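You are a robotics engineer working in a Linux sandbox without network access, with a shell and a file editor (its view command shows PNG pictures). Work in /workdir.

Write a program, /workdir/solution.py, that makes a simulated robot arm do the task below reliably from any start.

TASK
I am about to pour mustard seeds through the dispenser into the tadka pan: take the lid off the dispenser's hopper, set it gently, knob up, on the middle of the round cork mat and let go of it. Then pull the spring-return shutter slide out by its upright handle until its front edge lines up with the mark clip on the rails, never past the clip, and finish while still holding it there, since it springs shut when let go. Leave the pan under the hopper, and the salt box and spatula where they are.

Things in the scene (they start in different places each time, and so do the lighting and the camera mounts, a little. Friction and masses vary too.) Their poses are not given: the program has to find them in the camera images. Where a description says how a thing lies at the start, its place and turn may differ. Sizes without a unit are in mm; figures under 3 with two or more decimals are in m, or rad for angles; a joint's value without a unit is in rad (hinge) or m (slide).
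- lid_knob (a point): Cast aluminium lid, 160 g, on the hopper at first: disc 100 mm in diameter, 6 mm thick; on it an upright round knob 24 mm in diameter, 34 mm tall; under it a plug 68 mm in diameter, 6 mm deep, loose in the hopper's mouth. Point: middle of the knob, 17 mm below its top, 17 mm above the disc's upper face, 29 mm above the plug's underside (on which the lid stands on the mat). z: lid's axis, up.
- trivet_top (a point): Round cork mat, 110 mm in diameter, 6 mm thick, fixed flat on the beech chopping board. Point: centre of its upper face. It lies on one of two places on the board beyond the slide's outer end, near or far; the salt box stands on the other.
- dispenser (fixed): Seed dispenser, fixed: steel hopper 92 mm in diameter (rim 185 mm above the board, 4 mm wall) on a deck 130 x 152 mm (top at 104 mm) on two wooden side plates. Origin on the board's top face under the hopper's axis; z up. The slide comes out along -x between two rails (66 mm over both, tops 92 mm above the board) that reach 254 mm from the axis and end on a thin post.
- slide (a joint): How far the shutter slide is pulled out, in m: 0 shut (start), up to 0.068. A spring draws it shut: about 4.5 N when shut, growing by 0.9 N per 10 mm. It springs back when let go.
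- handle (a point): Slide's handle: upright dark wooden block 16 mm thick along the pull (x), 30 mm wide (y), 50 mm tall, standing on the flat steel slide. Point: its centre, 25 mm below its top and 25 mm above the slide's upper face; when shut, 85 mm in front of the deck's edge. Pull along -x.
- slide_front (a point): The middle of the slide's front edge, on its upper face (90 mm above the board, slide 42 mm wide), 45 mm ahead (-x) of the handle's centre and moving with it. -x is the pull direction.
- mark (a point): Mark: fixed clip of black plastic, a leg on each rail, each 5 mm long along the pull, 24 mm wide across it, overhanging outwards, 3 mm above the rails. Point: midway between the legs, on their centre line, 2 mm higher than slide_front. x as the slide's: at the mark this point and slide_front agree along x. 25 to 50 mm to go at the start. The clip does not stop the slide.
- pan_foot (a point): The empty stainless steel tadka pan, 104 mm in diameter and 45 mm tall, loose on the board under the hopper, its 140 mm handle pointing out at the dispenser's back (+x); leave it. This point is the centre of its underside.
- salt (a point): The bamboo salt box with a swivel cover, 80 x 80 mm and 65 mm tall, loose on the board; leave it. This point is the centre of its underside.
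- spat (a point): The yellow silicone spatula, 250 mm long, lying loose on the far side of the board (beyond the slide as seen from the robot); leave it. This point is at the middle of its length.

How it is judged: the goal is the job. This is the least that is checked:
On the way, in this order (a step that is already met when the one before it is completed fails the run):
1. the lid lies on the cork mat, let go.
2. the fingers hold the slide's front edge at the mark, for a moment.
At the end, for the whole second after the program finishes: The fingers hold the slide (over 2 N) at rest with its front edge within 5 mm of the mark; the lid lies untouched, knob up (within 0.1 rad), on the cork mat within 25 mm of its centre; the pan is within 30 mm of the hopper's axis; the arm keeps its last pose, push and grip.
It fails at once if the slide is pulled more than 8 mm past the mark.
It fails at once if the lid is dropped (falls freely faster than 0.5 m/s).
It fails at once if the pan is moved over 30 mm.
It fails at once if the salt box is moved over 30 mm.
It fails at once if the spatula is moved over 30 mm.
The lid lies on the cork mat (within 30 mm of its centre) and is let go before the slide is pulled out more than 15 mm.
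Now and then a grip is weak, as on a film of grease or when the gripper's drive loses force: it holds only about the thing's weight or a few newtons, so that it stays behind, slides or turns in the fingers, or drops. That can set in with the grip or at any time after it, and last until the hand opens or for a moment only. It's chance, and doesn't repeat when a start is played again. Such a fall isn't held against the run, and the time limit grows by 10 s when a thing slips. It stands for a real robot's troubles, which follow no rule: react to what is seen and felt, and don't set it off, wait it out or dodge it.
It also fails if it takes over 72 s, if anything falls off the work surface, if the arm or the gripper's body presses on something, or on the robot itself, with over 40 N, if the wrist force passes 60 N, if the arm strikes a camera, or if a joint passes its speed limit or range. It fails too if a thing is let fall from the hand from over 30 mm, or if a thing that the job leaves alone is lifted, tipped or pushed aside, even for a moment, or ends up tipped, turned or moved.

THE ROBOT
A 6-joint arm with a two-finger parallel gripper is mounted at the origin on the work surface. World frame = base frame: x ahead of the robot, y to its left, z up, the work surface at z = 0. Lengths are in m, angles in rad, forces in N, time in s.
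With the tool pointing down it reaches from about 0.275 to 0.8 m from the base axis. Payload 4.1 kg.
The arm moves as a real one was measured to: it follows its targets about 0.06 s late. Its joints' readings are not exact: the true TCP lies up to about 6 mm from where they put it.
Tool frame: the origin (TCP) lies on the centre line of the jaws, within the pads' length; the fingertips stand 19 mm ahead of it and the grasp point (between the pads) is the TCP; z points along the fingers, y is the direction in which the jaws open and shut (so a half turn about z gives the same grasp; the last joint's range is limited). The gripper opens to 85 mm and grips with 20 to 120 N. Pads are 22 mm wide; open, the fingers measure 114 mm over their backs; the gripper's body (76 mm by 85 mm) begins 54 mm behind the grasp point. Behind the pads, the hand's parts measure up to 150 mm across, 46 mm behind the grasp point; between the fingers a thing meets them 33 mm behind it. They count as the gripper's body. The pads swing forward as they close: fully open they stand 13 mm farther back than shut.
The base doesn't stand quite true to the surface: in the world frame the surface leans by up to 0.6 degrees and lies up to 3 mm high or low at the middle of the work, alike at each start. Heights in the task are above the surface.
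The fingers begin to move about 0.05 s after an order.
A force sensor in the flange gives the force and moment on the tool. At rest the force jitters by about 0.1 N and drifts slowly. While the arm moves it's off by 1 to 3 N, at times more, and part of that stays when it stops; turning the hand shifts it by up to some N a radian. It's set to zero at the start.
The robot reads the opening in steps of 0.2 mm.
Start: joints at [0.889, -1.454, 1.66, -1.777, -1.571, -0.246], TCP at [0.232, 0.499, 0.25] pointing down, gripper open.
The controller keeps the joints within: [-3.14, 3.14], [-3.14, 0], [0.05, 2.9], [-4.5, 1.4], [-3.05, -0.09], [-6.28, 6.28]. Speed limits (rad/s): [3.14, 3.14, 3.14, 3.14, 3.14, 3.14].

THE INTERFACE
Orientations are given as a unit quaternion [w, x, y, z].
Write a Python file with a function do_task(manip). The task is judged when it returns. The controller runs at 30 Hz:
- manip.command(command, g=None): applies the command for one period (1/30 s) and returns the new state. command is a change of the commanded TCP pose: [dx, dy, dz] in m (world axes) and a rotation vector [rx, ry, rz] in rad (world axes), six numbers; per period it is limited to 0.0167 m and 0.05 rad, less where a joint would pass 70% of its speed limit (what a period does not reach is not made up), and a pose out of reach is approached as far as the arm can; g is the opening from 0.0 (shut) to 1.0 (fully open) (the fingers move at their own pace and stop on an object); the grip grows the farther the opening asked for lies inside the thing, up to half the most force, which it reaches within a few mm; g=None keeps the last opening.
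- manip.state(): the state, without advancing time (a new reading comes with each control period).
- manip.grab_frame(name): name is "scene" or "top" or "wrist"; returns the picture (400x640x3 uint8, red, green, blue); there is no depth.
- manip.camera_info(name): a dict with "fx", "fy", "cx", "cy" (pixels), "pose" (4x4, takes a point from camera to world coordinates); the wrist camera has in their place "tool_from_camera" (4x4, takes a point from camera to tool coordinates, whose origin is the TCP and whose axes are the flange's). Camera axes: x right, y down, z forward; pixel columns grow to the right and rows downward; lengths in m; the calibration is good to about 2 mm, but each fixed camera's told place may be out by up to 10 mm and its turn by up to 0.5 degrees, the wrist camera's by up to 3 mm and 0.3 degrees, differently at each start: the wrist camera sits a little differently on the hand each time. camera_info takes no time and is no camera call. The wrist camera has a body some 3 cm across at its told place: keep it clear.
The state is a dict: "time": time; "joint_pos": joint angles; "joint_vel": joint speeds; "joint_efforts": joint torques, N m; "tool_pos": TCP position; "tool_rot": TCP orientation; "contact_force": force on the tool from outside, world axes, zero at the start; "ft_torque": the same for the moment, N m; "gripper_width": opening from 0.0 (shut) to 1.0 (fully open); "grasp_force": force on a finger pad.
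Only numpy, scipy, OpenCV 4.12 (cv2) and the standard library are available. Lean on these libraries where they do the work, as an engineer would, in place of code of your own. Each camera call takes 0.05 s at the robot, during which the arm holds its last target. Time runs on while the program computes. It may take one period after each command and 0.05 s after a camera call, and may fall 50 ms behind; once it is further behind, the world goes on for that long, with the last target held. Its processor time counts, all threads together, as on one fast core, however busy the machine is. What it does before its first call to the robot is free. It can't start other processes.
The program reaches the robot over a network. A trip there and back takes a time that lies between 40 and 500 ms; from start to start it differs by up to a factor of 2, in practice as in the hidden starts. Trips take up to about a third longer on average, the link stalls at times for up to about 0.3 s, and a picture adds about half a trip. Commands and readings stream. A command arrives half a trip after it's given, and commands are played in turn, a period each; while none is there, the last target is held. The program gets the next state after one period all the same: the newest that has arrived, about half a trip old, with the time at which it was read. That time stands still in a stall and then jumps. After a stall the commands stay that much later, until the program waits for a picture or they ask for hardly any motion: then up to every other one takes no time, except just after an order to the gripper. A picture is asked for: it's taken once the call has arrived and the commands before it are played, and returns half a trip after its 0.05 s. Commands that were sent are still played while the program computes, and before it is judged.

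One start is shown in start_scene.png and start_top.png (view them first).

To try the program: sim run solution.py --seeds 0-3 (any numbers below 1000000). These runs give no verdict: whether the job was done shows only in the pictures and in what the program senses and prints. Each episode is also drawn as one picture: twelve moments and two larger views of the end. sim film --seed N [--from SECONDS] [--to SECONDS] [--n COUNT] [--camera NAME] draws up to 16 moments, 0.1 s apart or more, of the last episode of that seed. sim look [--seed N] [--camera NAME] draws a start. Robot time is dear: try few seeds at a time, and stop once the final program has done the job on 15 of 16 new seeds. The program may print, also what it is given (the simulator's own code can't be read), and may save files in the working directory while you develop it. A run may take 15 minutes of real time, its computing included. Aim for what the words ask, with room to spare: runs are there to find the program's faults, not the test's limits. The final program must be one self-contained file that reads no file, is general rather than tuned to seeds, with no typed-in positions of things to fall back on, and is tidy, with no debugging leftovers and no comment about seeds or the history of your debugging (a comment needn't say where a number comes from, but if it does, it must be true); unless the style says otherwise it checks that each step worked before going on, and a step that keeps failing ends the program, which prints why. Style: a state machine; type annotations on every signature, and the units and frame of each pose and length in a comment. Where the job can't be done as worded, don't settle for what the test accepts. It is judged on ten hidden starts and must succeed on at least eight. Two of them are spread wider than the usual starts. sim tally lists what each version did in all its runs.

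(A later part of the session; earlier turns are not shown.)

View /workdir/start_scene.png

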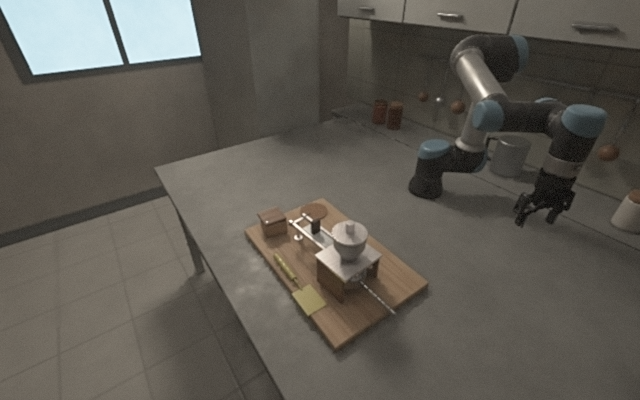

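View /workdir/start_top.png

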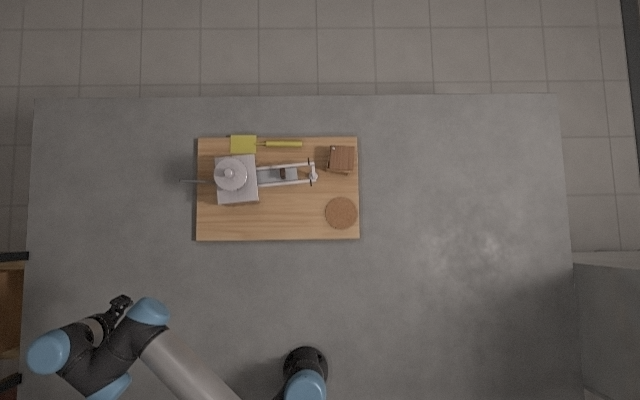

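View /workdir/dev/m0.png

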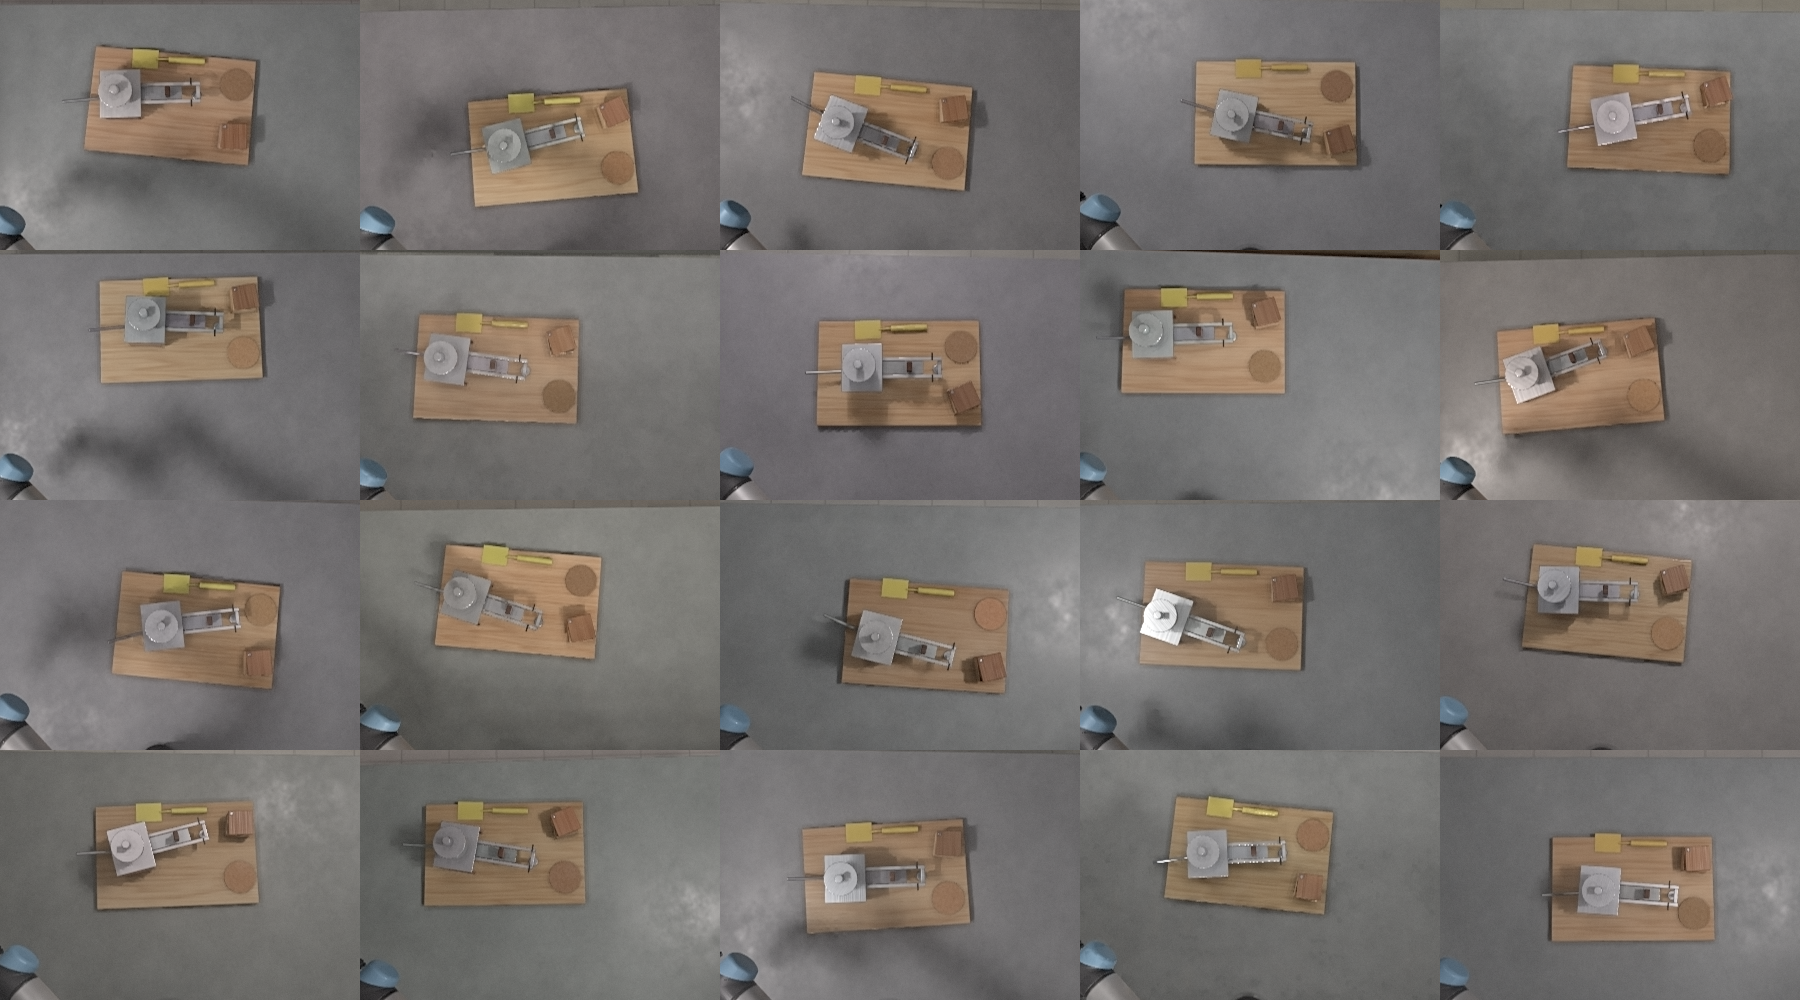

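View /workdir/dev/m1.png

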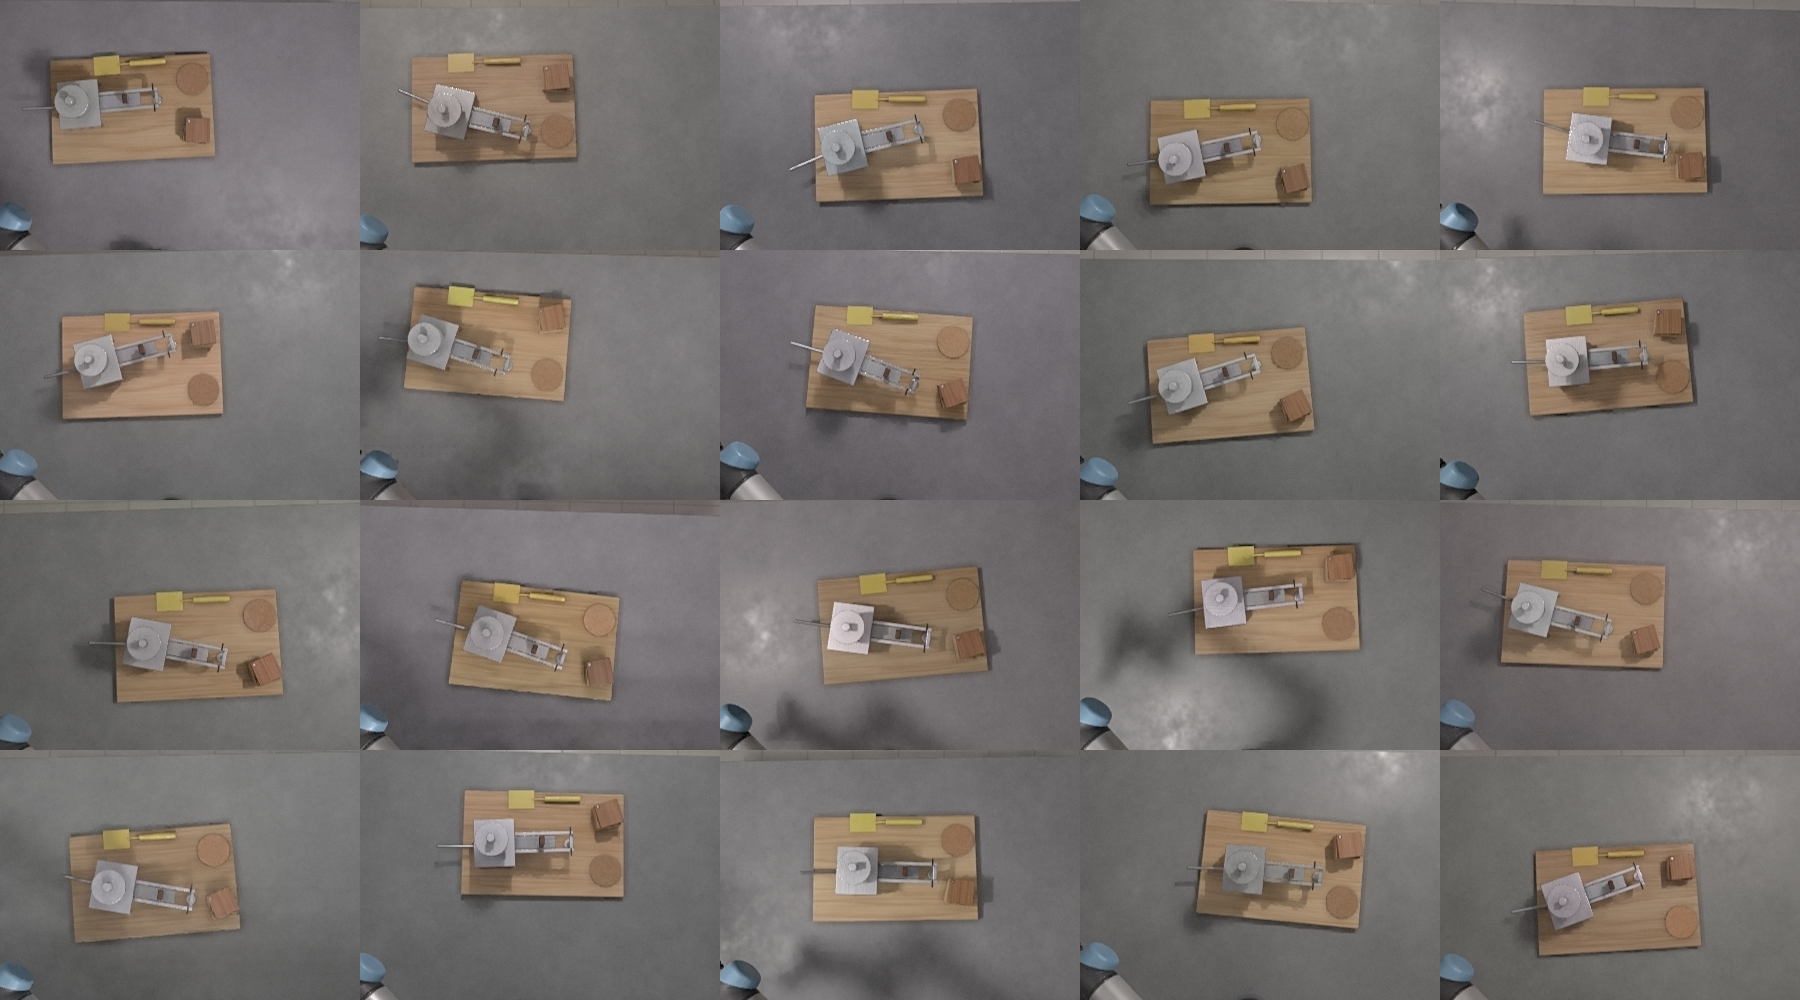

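```bash
cd /workdir; python3 - <<'E'
import cv2,numpy as np
out=[]
for s in (0,1,9,13,16,32):
    im=cv2.imread(f'dev/looks/top_{s}.png')
    hsv=cv2.cvtColor(im,cv2.COLOR_BGR2HSV)
    m=((hsv[...,1]>70)&(hsv[...,0]<30)&(hsv[...,0]>5)).astype(np.uint8); m[:,:100]=0
    n,l,st,c=cv2.connectedComponentsWithStats(m); k=1+np.argmax(st[1:,4]); cx,cy=int(st[k,0]+st[k,2]/2),int(st[k,1]+st[k,3]/2)
    out.append(cv2.resize(im[cy-68:cy+68,cx-110:cx+100],None,fx=4,fy=4,interpolation=cv2.INTER_CUBIC))
cv2.imwrite('dev/z.png',np.vstack([np.hstack(out[i:i+2]) for i in (0,2,4)]))
E
```

View /workdir/dev/z.png

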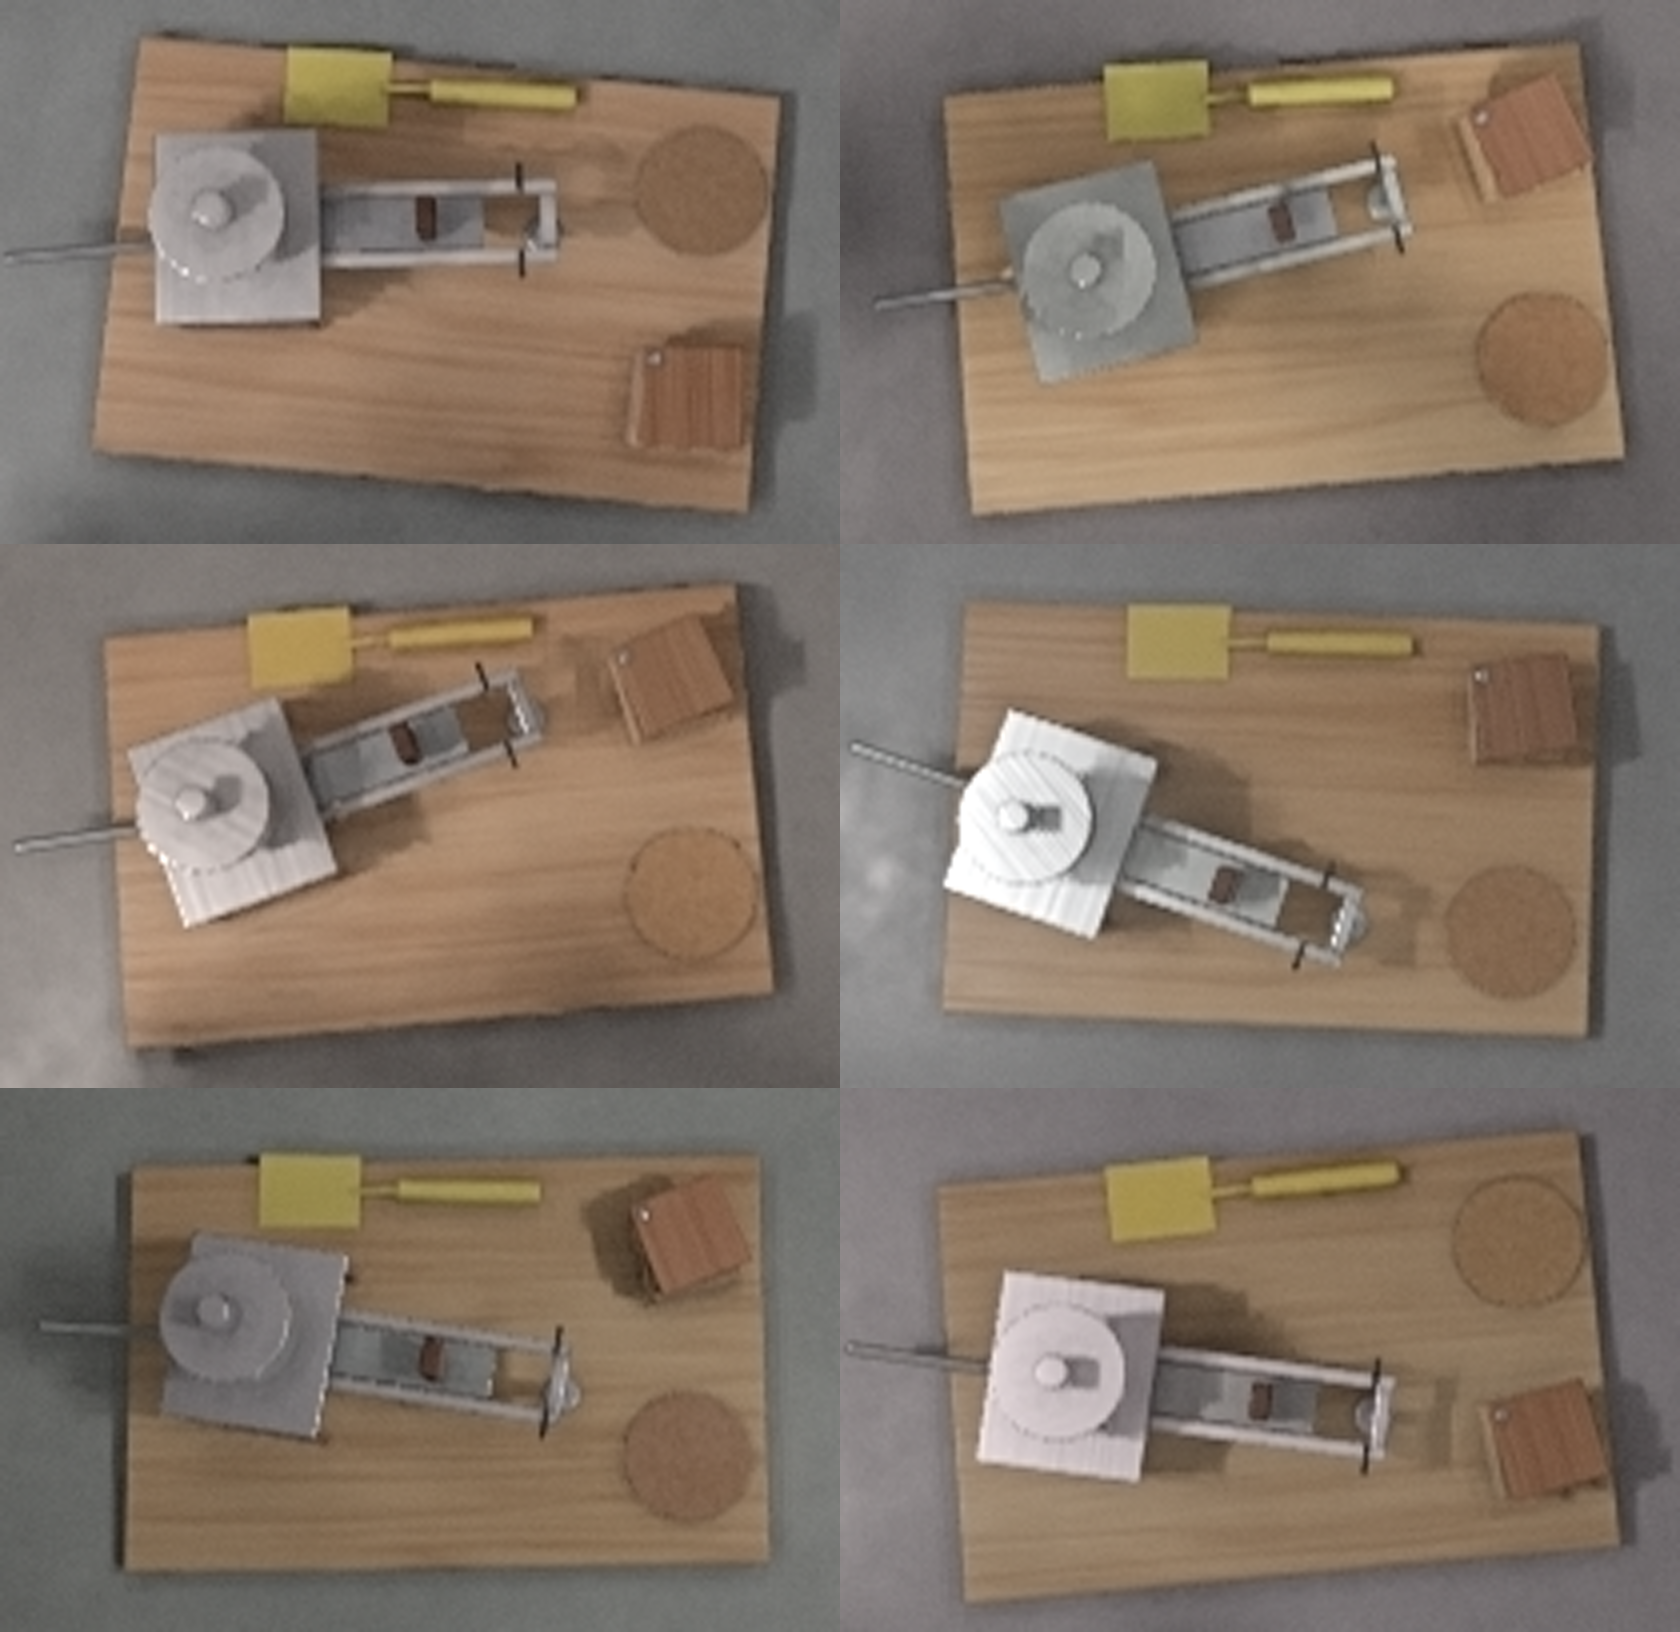

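```bash
cd /workdir; cat > dev/base.py <<'E'
import math
from dataclasses import dataclass
import cv2, numpy as np
from scipy.spatial.transform import Rotation
cv2.setNumThreads(1)
BOARD=0.02
@dataclass
class View:
    image: np.ndarray
    K: np.ndarray
    pose: np.ndarray
    def project(self,p):
        c=(np.asarray(p)-self.pose[:3,3])@self.pose[:3,:3]
        return (c@self.K.T)[...,:2]/c[...,2:]
    def plan(self,corner,shape,z,res):
        R=self.pose[:3,:3]
        H=self.K@R.T@np.column_stack([[res,0,0],[0,res,0],np.array([*corner,z])-self.pose[:3,3]])
        return cv2.warpPerspective(self.image,H,shape,flags=cv2.INTER_LINEAR|cv2.WARP_INVERSE_MAP)
def Kof(i): return np.array([[i['fx'],0,i['cx']],[0,i['fy'],i['cy']],[0,0,1]])
def warmth(im):
    im=im.astype(np.float32); return (im[...,0]-im[...,2])/(im.sum(-1)+15)
def coarse(v):
    res=0.003; corner=np.array([0.1,-0.7]); shape=(300,467)
    im=v.plan(corner,shape,BOARD,res)
    wood=(cv2.GaussianBlur(warmth(im),(0,0),1)>0.10).astype(np.uint8)
    wood=cv2.morphologyEx(wood,cv2.MORPH_OPEN,np.ones((3,3)))
    wood=cv2.morphologyEx(wood,cv2.MORPH_CLOSE,np.ones((9,9)))
    cs,_=cv2.findContours(wood,cv2.RETR_EXTERNAL,cv2.CHAIN_APPROX_SIMPLE)
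    rect=cv2.minAreaRect(max(cs,key=cv2.contourArea))
    centre=corner+np.array(rect[0])*res
    # dispenser
    res2=0.004; n=220; c2=centre-n/2*res2
    grey=np.clip((0.10-warmth(v.plan(c2,(n,n),BOARD+0.098,res2)))/0.05,-1,1)
    h=46; g=(np.mgrid[-h:h+1,-h:h+1]*res2); best=(-1e9,)
    for yaw in np.radians(np.arange(0,360,3)):
        x=g[1]*np.cos(yaw)+g[0]*np.sin(yaw)-0.095; y=-g[1]*np.sin(yaw)+g[0]*np.cos(yaw); y=abs(y)
        body=((abs(x)<.065)&(y<.076))|((x<0)&(x>-.195)&(y<.033))|((x<0)&(x>-.254)&(y<.033)&(y>.021))
        near=((x>-.09)&(x<.04)&(y<.1))|((x<0)&(x>-.27)&(y<.06))
        t=body/body.sum()-(near&~body)/(near&~body).sum()
        _,s,_,loc=cv2.minMaxLoc(cv2.matchTemplate(grey,t.astype(np.float32),cv2.TM_CCORR))
        if s>best[0]: best=(s,yaw,c2+(np.array(loc)+h)*res2+0.095*np.array([np.cos(yaw),np.sin(yaw)]))
    s,yaw,axis=best
    # mat
    res3=0.002; n=360; c3=centre-n/2*res3
    im=v.plan(c3,(n,n),BOARD+0.006,res3)
    L=np.log(im.astype(np.float32)+8)
    L=cv2.GaussianBlur(L,(0,0),1.0)
    gx=cv2.Sobel(L,-1,1,0)/8; gy=cv2.Sobel(L,-1,0,1)/8
    a=(gx*gx-gy*gy).sum(-1); b=(2*gx*gy).sum(-1); m=(gx*gx+gy*gy).sum(-1)+0.012**2
    a/=m; b/=m
    h=32; g=np.mgrid[-h:h+1,-h:h+1]*res3; r=np.hypot(*g); th=np.arctan2(g[0],g[1])
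    w=np.exp(-((r-.055)/.003)**2/2); w/=w.sum()
    sc=cv2.filter2D(a,-1,(w*np.cos(2*th)).astype(np.float32))+cv2.filter2D(b,-1,(w*np.sin(2*th)).astype(np.float32))
    mask=np.zeros((n,n),np.uint8); cv2.fillConvexPoly(mask,np.int32((corner+cv2.boxPoints(rect)*res-c3)/res3),1)
    mask=cv2.erode(mask,np.ones((31,31)))
    wd=cv2.blur((warmth(im)>0.1).astype(np.float32),(35,35))
    sc=sc*mask*(wd>0.8)
    _,s2,_,loc=cv2.minMaxLoc(sc)
    mat=c3+np.array(loc)*res3
    cv2.circle(sc,loc,20,0,-1)
    return dict(axis=axis,yaw=yaw,s=s,mat=mat,s2=s2,s3=sc.max(),rect=np.array(rect[1])*res)
E
cat > dev/t_coarse.py <<'E'
import sys,time; sys.path.insert(0,'/workdir/dev')
from base import *
np.set_printoptions(precision=3,suppress=True)
K=Kof({'fx': 374.21, 'fy': 374.21, 'cx': 316.4, 'cy': 195})
P=np.array([[-0.0102, -0.9953,  0.0964,  0.4686],[-0.9999,  0.0094, -0.0085, -0.0297],[ 0.0076, -0.0965, -0.9953,  1.3002],[0,0,0,1]])
out=[]
for s in range(40):
    bgr=cv2.imread(f'/workdir/dev/looks/top_{s}.png'); v=View(bgr[...,::-1].copy(),K,P)
    t=time.time(); r=coarse(v); t=time.time()-t
    d=np.array([np.cos(r['yaw']),np.sin(r['yaw'])]); e=r['mat']-r['axis']
    print(s,r['axis'],round(np.degrees(r['yaw'])),round(r['s'],2),r['mat'],round(r['s2'],2),round(float(r['s3']),2),r['rect'],np.array([e@d,d[0]*e[1]-d[1]*e[0]]),round(t,2))
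    a=v.project([*r['axis'],.12]); b=v.project([*(r['axis']-.254*d),.11]); m=v.project([*r['mat'],.026])
    cv2.line(bgr,np.int32(a),np.int32(b),(0,0,255)); cv2.circle(bgr,np.int32(m),3,(255,0,0))
    out.append(bgr[110:310,170:450])
cv2.imwrite('/workdir/dev/z.png',np.vstack([np.hstack(out[i:i+7]+[out[0]*0]*(7-len(out[i:i+7]))) for i in range(0,40,7)]))
E
python3 dev/t_coarse.py
```

View /workdir/dev/z.png

```text
0 [0.624 0.136] 90 1.49 [ 0.662 -0.247] 0.66 0.53 [0.556 0.372] [-0.383 -0.038] 0.08
1 [0.462 0.054] 102 1.57 [ 0.38  -0.311] 0.67 0.53 [0.368 0.552] [-0.34   0.156] 0.08
2 [0.524 0.134] 69 1.65 [ 0.394 -0.212] 0.69 0.54 [0.551 0.36 ] [-0.37  -0.003] 0.08
3 [0.548 0.03 ] 78 1.5 [ 0.654 -0.317] 0.81 0.57 [0.546 0.361] [-0.317 -0.176] 0.08
4 [ 0.544 -0.03 ] 99 1.51 [ 0.457 -0.354] 0.54 0.43 [0.551 0.363] [-0.306  0.137] 0.08
5 [0.7   0.058] 87 1.33 [ 0.597 -0.267] 0.64 0.53 [0.357 0.546] [-0.33   0.086] 0.08
6 [0.577 0.242] 81 1.26 [ 0.452 -0.114] 0.77 0.44 [0.547 0.362] [-0.371  0.068] 0.08
7 [0.545 0.068] 90 1.47 [ 0.621 -0.259] 0.71 0.48 [0.549 0.363] [-0.327 -0.076] 0.08
8 [0.656 0.285] 90 1.37 [ 0.556 -0.068] 0.79 0.48 [0.55  0.365] [-0.353  0.1  ] 0.08
9 [0.526 0.238] 108 1.59 [ 0.459 -0.13 ] 0.6 0.47 [0.369 0.552] [-0.33   0.177] 0.08
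10 [0.519 0.002] 96 1.5 [ 0.571 -0.326] 0.6 0.46 [0.544 0.361] [-0.332 -0.017] 0.08
11 [0.61  0.186] 72 1.67 [ 0.677 -0.192] 0.86 0.51 [0.546 0.367] [-0.339 -0.18 ] 0.08
12 [0.481 0.022] 75 1.35 [ 0.558 -0.362] 0.71 0.5 [0.552 0.364] [-0.351 -0.174] 0.08
13 [0.552 0.241] 69 1.1 [ 0.46  -0.124] 0.68 0.49 [0.543 0.349] [-0.373 -0.045] 0.08
14 [0.634 0.138] 87 1.27 [ 0.499 -0.21 ] 0.63 0.51 [0.551 0.373] [-0.355  0.117] 0.08
15 [0.603 0.104] 105 1.41 [ 0.518 -0.253] 0.67 0.54 [0.352 0.546] [-0.323  0.175] 0.08
16 [0.611 0.212] 81 1.47 [ 0.517 -0.134] 0.66 0.54 [0.544 0.356] [-0.356  0.04 ] 0.08
17 [0.511 0.118] 93 1.09 [ 0.448 -0.213] 0.57 0.45 [0.36  0.549] [-0.327  0.08 ] 0.08
18 [0.588 0.112] 93 1.37 [ 0.657 -0.231] 0.65 0.39 [0.544 0.364] [-0.346 -0.051] 0.08
19 [0.475 0.012] 84 1.3 [ 0.393 -0.298] 0.78 0.51 [0.547 0.361] [-0.317  0.049] 0.08
20 [0.588 0.266] 96 1.48 [ 0.678 -0.095] 0.67 0.51 [0.363 0.551] [-0.368 -0.052] 0.08
21 [0.567 0.232] 75 1.25 [ 0.507 -0.109] 0.55 0.46 [0.555 0.363] [-0.346 -0.03 ] 0.08
22 [0.458 0.124] 102 1.08 [ 0.56  -0.253] 0.6 0.5 [0.368 0.554] [-0.39  -0.021] 0.08
23 [0.422 0.196] 102 1.55 [ 0.524 -0.162] 0.69 0.49 [0.543 0.357] [-0.372 -0.025] 0.08
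24 [0.481 0.042] 81 1.38 [ 0.564 -0.278] 0.63 0.53 [0.36  0.549] [-0.303 -0.132] 0.08
25 [0.566 0.206] 105 1.37 [ 0.473 -0.13 ] 0.84 0.52 [0.353 0.538] [-0.3    0.177] 0.09
26 [0.632 0.289] 72 1.37 [ 0.526 -0.075] 0.73 0.46 [0.545 0.368] [-0.379 -0.012] 0.08
27 [0.581 0.129] 69 1.4 [ 0.641 -0.233] 0.68 0.47 [0.546 0.365] [-0.317 -0.186] 0.08
28 [0.487 0.195] 108 1.29 [ 0.602 -0.147] 0.6 0.54 [0.365 0.541] [-0.361 -0.004] 0.08
29 [0.569 0.112] 93 1.39 [ 0.7   -0.233] 0.51 0.5 [0.373 0.553] [-0.351 -0.113] 0.08
30 [0.461 0.049] 78 1.38 [ 0.556 -0.324] 0.68 0.47 [0.364 0.559] [-0.345 -0.17 ] 0.08
31 [0.496 0.106] 69 1.53 [ 0.536 -0.253] 0.71 0.46 [0.545 0.358] [-0.321 -0.166] 0.08
32 [0.514 0.102] 81 1.26 [ 0.625 -0.264] 0.66 0.5 [0.361 0.555] [-0.344 -0.167] 0.08
33 [0.596 0.06 ] 96 1.46 [ 0.522 -0.318] 0.61 0.49 [0.564 0.372] [-0.369  0.113] 0.08
34 [0.571 0.222] 75 1.36 [ 0.649 -0.142] 0.63 0.51 [0.546 0.363] [-0.331 -0.169] 0.08
35 [0.484 0.156] 81 1.04 [ 0.611 -0.166] 0.72 0.45 [0.364 0.55 ] [-0.298 -0.176] 0.08
36 [0.625 0.089] 90 1.27 [ 0.537 -0.274] 0.76 0.54 [0.549 0.363] [-0.363  0.088] 0.08
37 [0.537 0.082] 87 1.26 [ 0.645 -0.249] 0.66 0.49 [0.552 0.363] [-0.325 -0.124] 0.08
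38 [0.539 0.   ] 84 1.41 [ 0.429 -0.326] 0.8 0.48 [0.554 0.367] [-0.336  0.075] 0.08
39 [0.444 0.116] 108 1.4 [ 0.367 -0.258] 0.71 0.6 [0.362 0.55 ] [-0.332  0.189] 0.08
```

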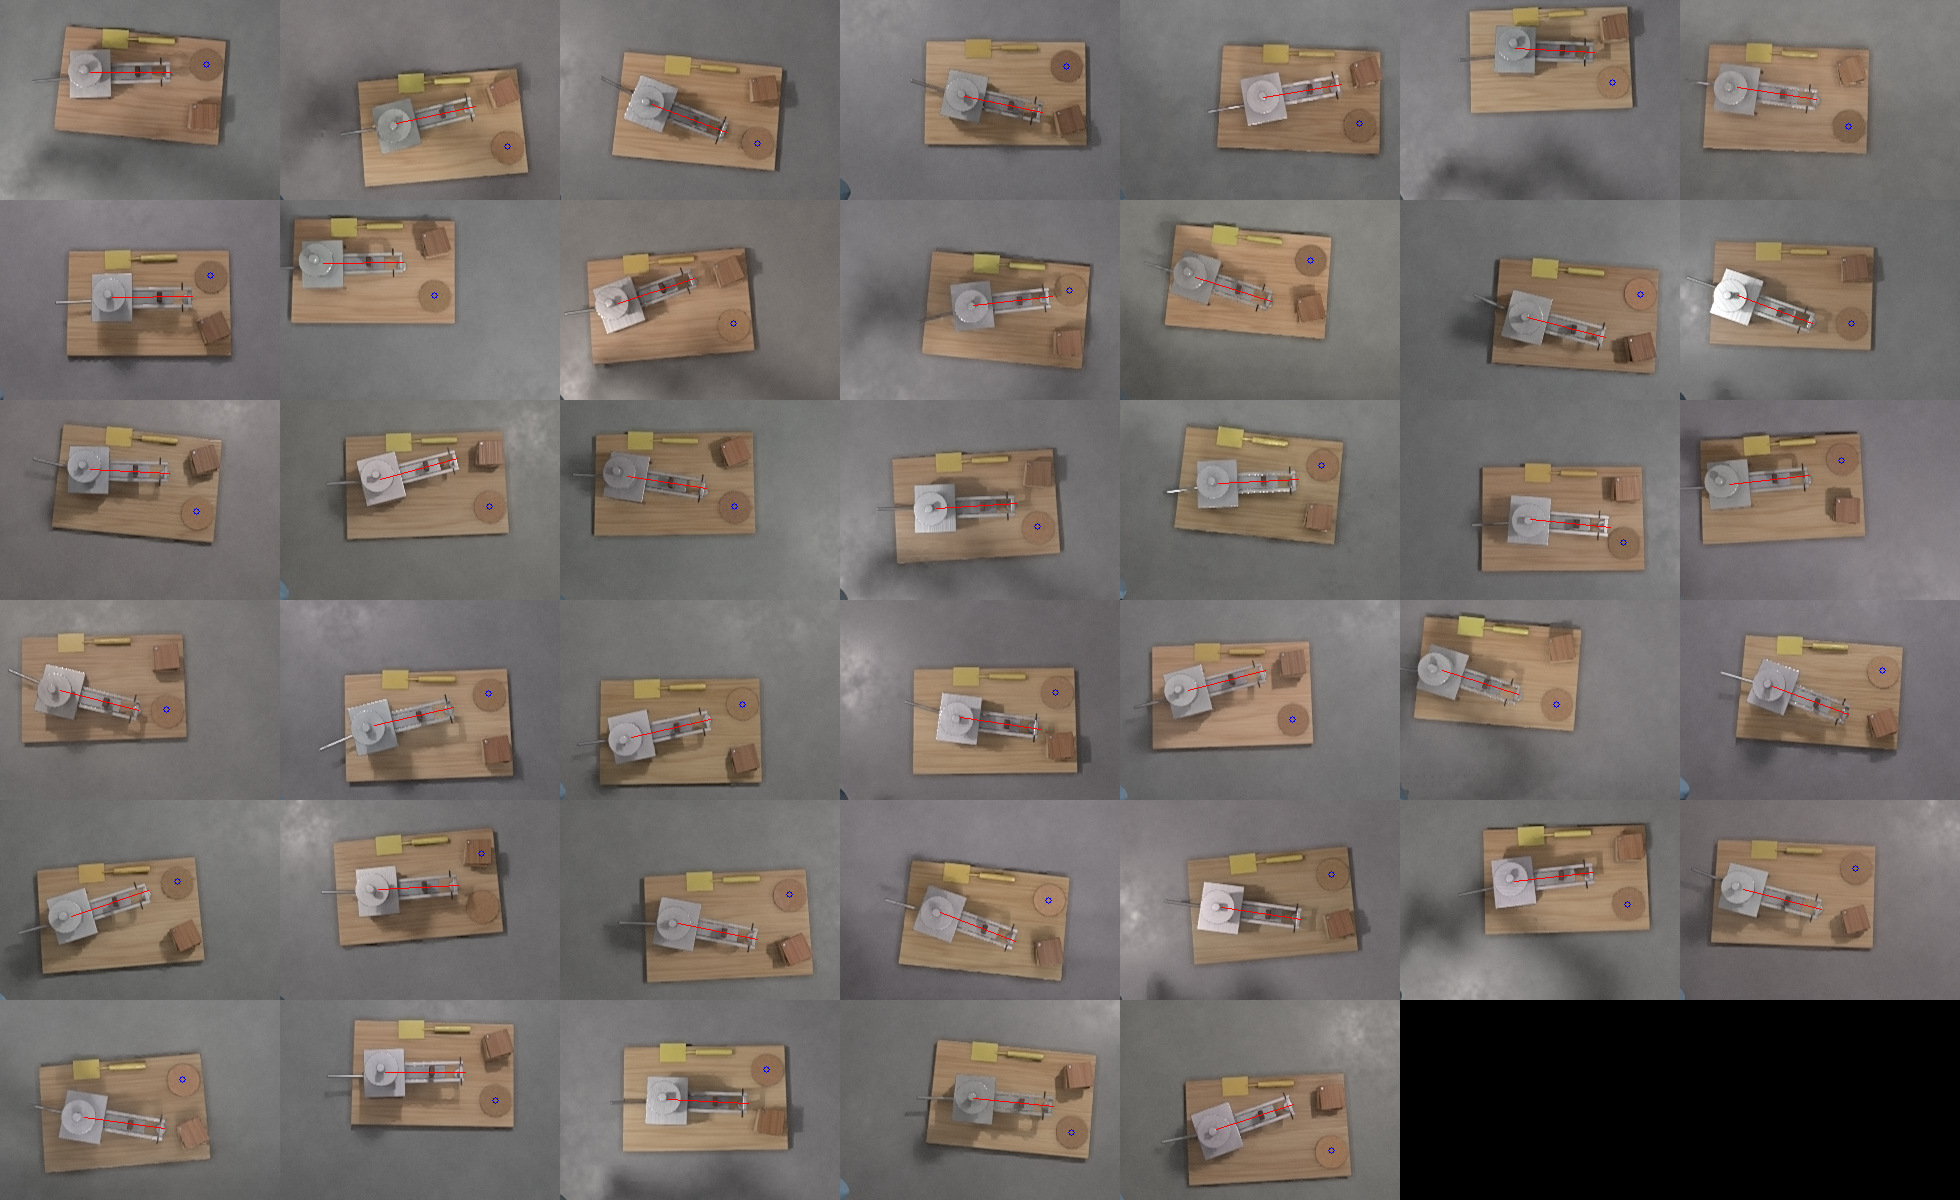

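```bash
cd /workdir; mkdir -p dev/data; cat > dev/arm0.py <<'E'
import pickle,time,os
def Rq(q): return Rotation.from_quat(q,scalar_first=True)
def down(yaw): return Rotation.from_euler('z',yaw)*Rotation.from_euler('x',np.pi)
class Arm:
    def __init__(s,m):
        s.m=m; st=m.state(); s.p=np.array(st['tool_pos']); s.R=Rq(st['tool_rot']); s.log=[]; s.pics={}
        s.info={n:m.camera_info(n) for n in ('top','scene','wrist')}
    def cmd(s,d,g=None):
        st=s.m.command(list(d),g); s.log.append((s.p.copy(),st)); return st
    def move(s,p,yaw=None,v=0.3,g=None):
        p=np.array(p); p0=s.p.copy(); R0=s.R; rv=((down(yaw) if yaw is not None else s.R)*R0.inv()).as_rotvec()
        T=max(1.875*np.linalg.norm(p-p0)/v,1.875*np.linalg.norm(rv)/1.4,np.sqrt(5.8*np.linalg.norm(p-p0)/1.5),.1); n=int(np.ceil(T*30)); u0=0
        for i in range(1,n+1):
            t=i/n; u=t**3*(10-15*t+6*t*t)
            s.p=p0+(p-p0)*u
            s.cmd([*((p-p0)*(u-u0)),*(rv*(u-u0))],g); u0=u
        s.R=Rotation.from_rotvec(rv)*R0
    def hold(s,n,g=None):
        for i in range(n): st=s.cmd([0]*6,g)
        return st
    def look(s,key,name='wrist'):
        s.hold(6)
        im=s.m.grab_frame(name); st=s.m.state(); i=s.info[name]
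        if name=='wrist':
            T=np.eye(4); T[:3,:3]=Rq(st['tool_rot']).as_matrix(); T[:3,3]=st['tool_pos']; P=T@i['tool_from_camera']
        else: P=i['pose']
        s.pics[key]=dict(image=im,K=Kof(i),pose=P,state=st,cmd=s.p.copy())
        print(key,round(st['time'],2),np.round((st['tool_pos']-s.p)*1000,2),np.round(st['contact_force'],2))
        return View(im,Kof(i),P)
    def save(s,tag):
        k=0
        while os.path.exists(f'/workdir/dev/data/{tag}_{k}.pkl'): k+=1
        pickle.dump(dict(pics=s.pics,log=s.log,info=s.info),open(f'/workdir/dev/data/{tag}_{k}.pkl','wb'))
E
cat > dev/p1.py <<'E'
def do_task(m):
    a=Arm(m); r=coarse(a.look('top','top')); a.look('scene','scene'); print(r)
    yaw=r['yaw']; d=np.array([np.cos(yaw),np.sin(yaw)]); ax=r['axis']
    a.move([*a.p[:2],.33])
    a.move([*(ax-0.15*d),.36],yaw); a.look('survey')
    a.move([*(ax-0.0*d),.34],yaw); a.look('lid_hi')
    a.move([*(ax-0.0*d),.29],yaw); a.look('lid_lo')
    a.move([*r['mat'],.26],yaw); a.look('mat_hi')
    a.move([*r['mat'],.17],yaw); a.look('mat_lo')
    a.move([*r['mat'],.26],yaw)
    a.move([*(ax-0.15*d),.27],yaw-np.pi/2,g=0.55); a.look('h_hi')
    a.move([*(ax-0.15*d),.20],yaw-np.pi/2); a.look('h_lo')
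    a.save('p1')
E
cat dev/base.py dev/arm0.py dev/p1.py > dev/run.py; sim run dev/run.py --seeds 13; sim run dev/run.py --seeds 29;  sim run dev/run.py --seeds 16
cat > dev/show.py <<'E'
import sys,pickle,cv2,numpy as np
d=pickle.load(open(sys.argv[1],'rb')); keys=sys.argv[2:] or list(d['pics'])
ims=[cv2.putText(d['pics'][k]['image'][...,::-1].copy(),str(k),(5,20),0,.6,(0,0,255),2) for k in keys]
while len(ims)%3: ims.append(ims[0]*0)
cv2.imwrite('/workdir/dev/z.png',np.vstack([np.hstack(ims[i:i+3]) for i in range(0,len(ims),3)]))
E
ls dev/data; python3 dev/show.py dev/data/p1_0.pkl
```

View /workdir/dev/z.png

```text
seed 13: ran (17.25 s, 0.08 s of it while the program computed)
  peaks (forces smoothed over 0.04 s; joint_speed as a share of its limit): {'wrist_N': 3.7, 'joint_speed': 0.57}
  printed:
    top 0.47 [ 0.02 -0.    0.01] [ 0.04 -0.   -0.01]
    scene 1.07 [0.03 0.02 0.04] [-0.   -0.32 -0.14]
    {'axis': array([0.54682424, 0.25593843]), 'yaw': np.float64(1.2042771838760873), 's': 1.0762733221054077, 'mat': array([ 0.45277928, -0.10875171]), 's2': 0.6021499633789062, 's3': np.float32(0.47649398), 'rect': array([0.55316144, 0.35585545])}
    survey 5.08 [ 0.02  0.   -0.  ] [ 0.09  0.16 -0.01]
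    lid_hi 6.57 [ 0.02 -0.01 -0.01] [ 0.31 -0.12  0.27]
    lid_lo 7.54 [ 0.02 -0.01  0.03] [0.41 0.09 0.5 ]
    mat_hi 10.42 [ 0.01  0.02 -0.  ] [0.45 0.34 0.16]
    mat_lo 11.53 [ 0.    0.02 -0.01] [0.16 0.54 0.14]
    h_hi 14.83 [0.01 0.01 0.01] [ 3.47  1.9  -0.51]
    h_lo 15.88 [0.02 0.   0.01] [ 3.22  2.45 -0.05]
seed 13 drawn, picture: /workdir/pics/film_2_13.png
1 run
seed 29: ran (17.93 s, 0.07 s of it while the program computed)
  peaks (forces smoothed over 0.04 s; joint_speed as a share of its limit): {'wrist_N': 3.19, 'joint_speed': 0.54}
  printed:
    top 0.45 [ 0.   -0.    0.02] [ 0.03 -0.1   0.05]
    scene 1.04 [-0.02  0.    0.01] [ 0.16  0.1  -0.07]
    {'axis': array([0.56239915, 0.13892574]), 'yaw': np.float64(1.6231562043547265), 's': 1.403165340423584, 'mat': array([ 0.50537106, -0.19994406]), 's2': 0.5328474044799805, 's3': np.float32(0.5106881), 'rect': array([0.37010435, 0.55190945])}
    survey 5.99 [ 0.01 -0.01  0.01] [-2.05  1.43 -0.32]
    lid_hi 7.51 [-0.01  0.01 -0.01] [-2.3   0.91 -0.09]
    lid_lo 8.47 [-0.02  0.01  0.01] [-1.93  1.67 -0.15]
    mat_hi 11.18 [-0.    0.01  0.01] [-1.96  1.6  -0.05]
    mat_lo 12.29 [-0.  0.  0.] [-1.81  1.6  -0.07]
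    h_hi 15.51 [-0.    0.03  0.02] [ 0.96 -5.39  0.18]
    h_lo 16.52 [-0.01  0.01 -0.  ] [ 0.93 -4.77  0.23]
seed 29 drawn, picture: /workdir/pics/film_3_29.png
1 run
seed 16: ran (16.92 s, 0.09 s of it while the program computed)
  peaks (forces smoothed over 0.04 s; joint_speed as a share of its limit): {'wrist_N': 2.48, 'joint_speed': 0.55}
  printed:
    top 0.39 [ 0.   -0.    0.01] [ 0.09 -0.07 -0.18]
    scene 0.97 [0.   0.   0.04] [ 0.05 -0.04 -0.02]
    {'axis': array([0.62244988, 0.2306334 ]), 'yaw': np.float64(1.361356816555577), 's': 1.4288854598999023, 'mat': array([ 0.51669827, -0.12029062]), 's2': 0.6434553265571594, 's3': np.float32(0.53682756), 'rect': array([0.55579362, 0.36604841])}
    survey 5.42 [ 0.02 -0.01  0.04] [0.41 0.01 0.11]
    lid_hi 6.79 [0.01 0.   0.02] [ 0.91 -0.05 -0.07]
    lid_lo 7.7 [0.02 0.   0.05] [ 0.76 -0.03  0.17]
    mat_hi 10.44 [ 0.   -0.02  0.02] [ 0.72  0.43 -0.46]
    mat_lo 11.47 [0.   0.01 0.  ] [1.01 0.21 0.16]
    h_hi 14.63 [ 0.01 -0.01 -0.01] [-3.48  2.2  -0.26]
    h_lo 15.57 [-0.01  0.02  0.  ] [-3.49  2.17 -0.02]
seed 16 drawn, picture: /workdir/pics/film_4_16.png
1 run
p1_0.pkl
p1_1.pkl
p1_2.pkl
```

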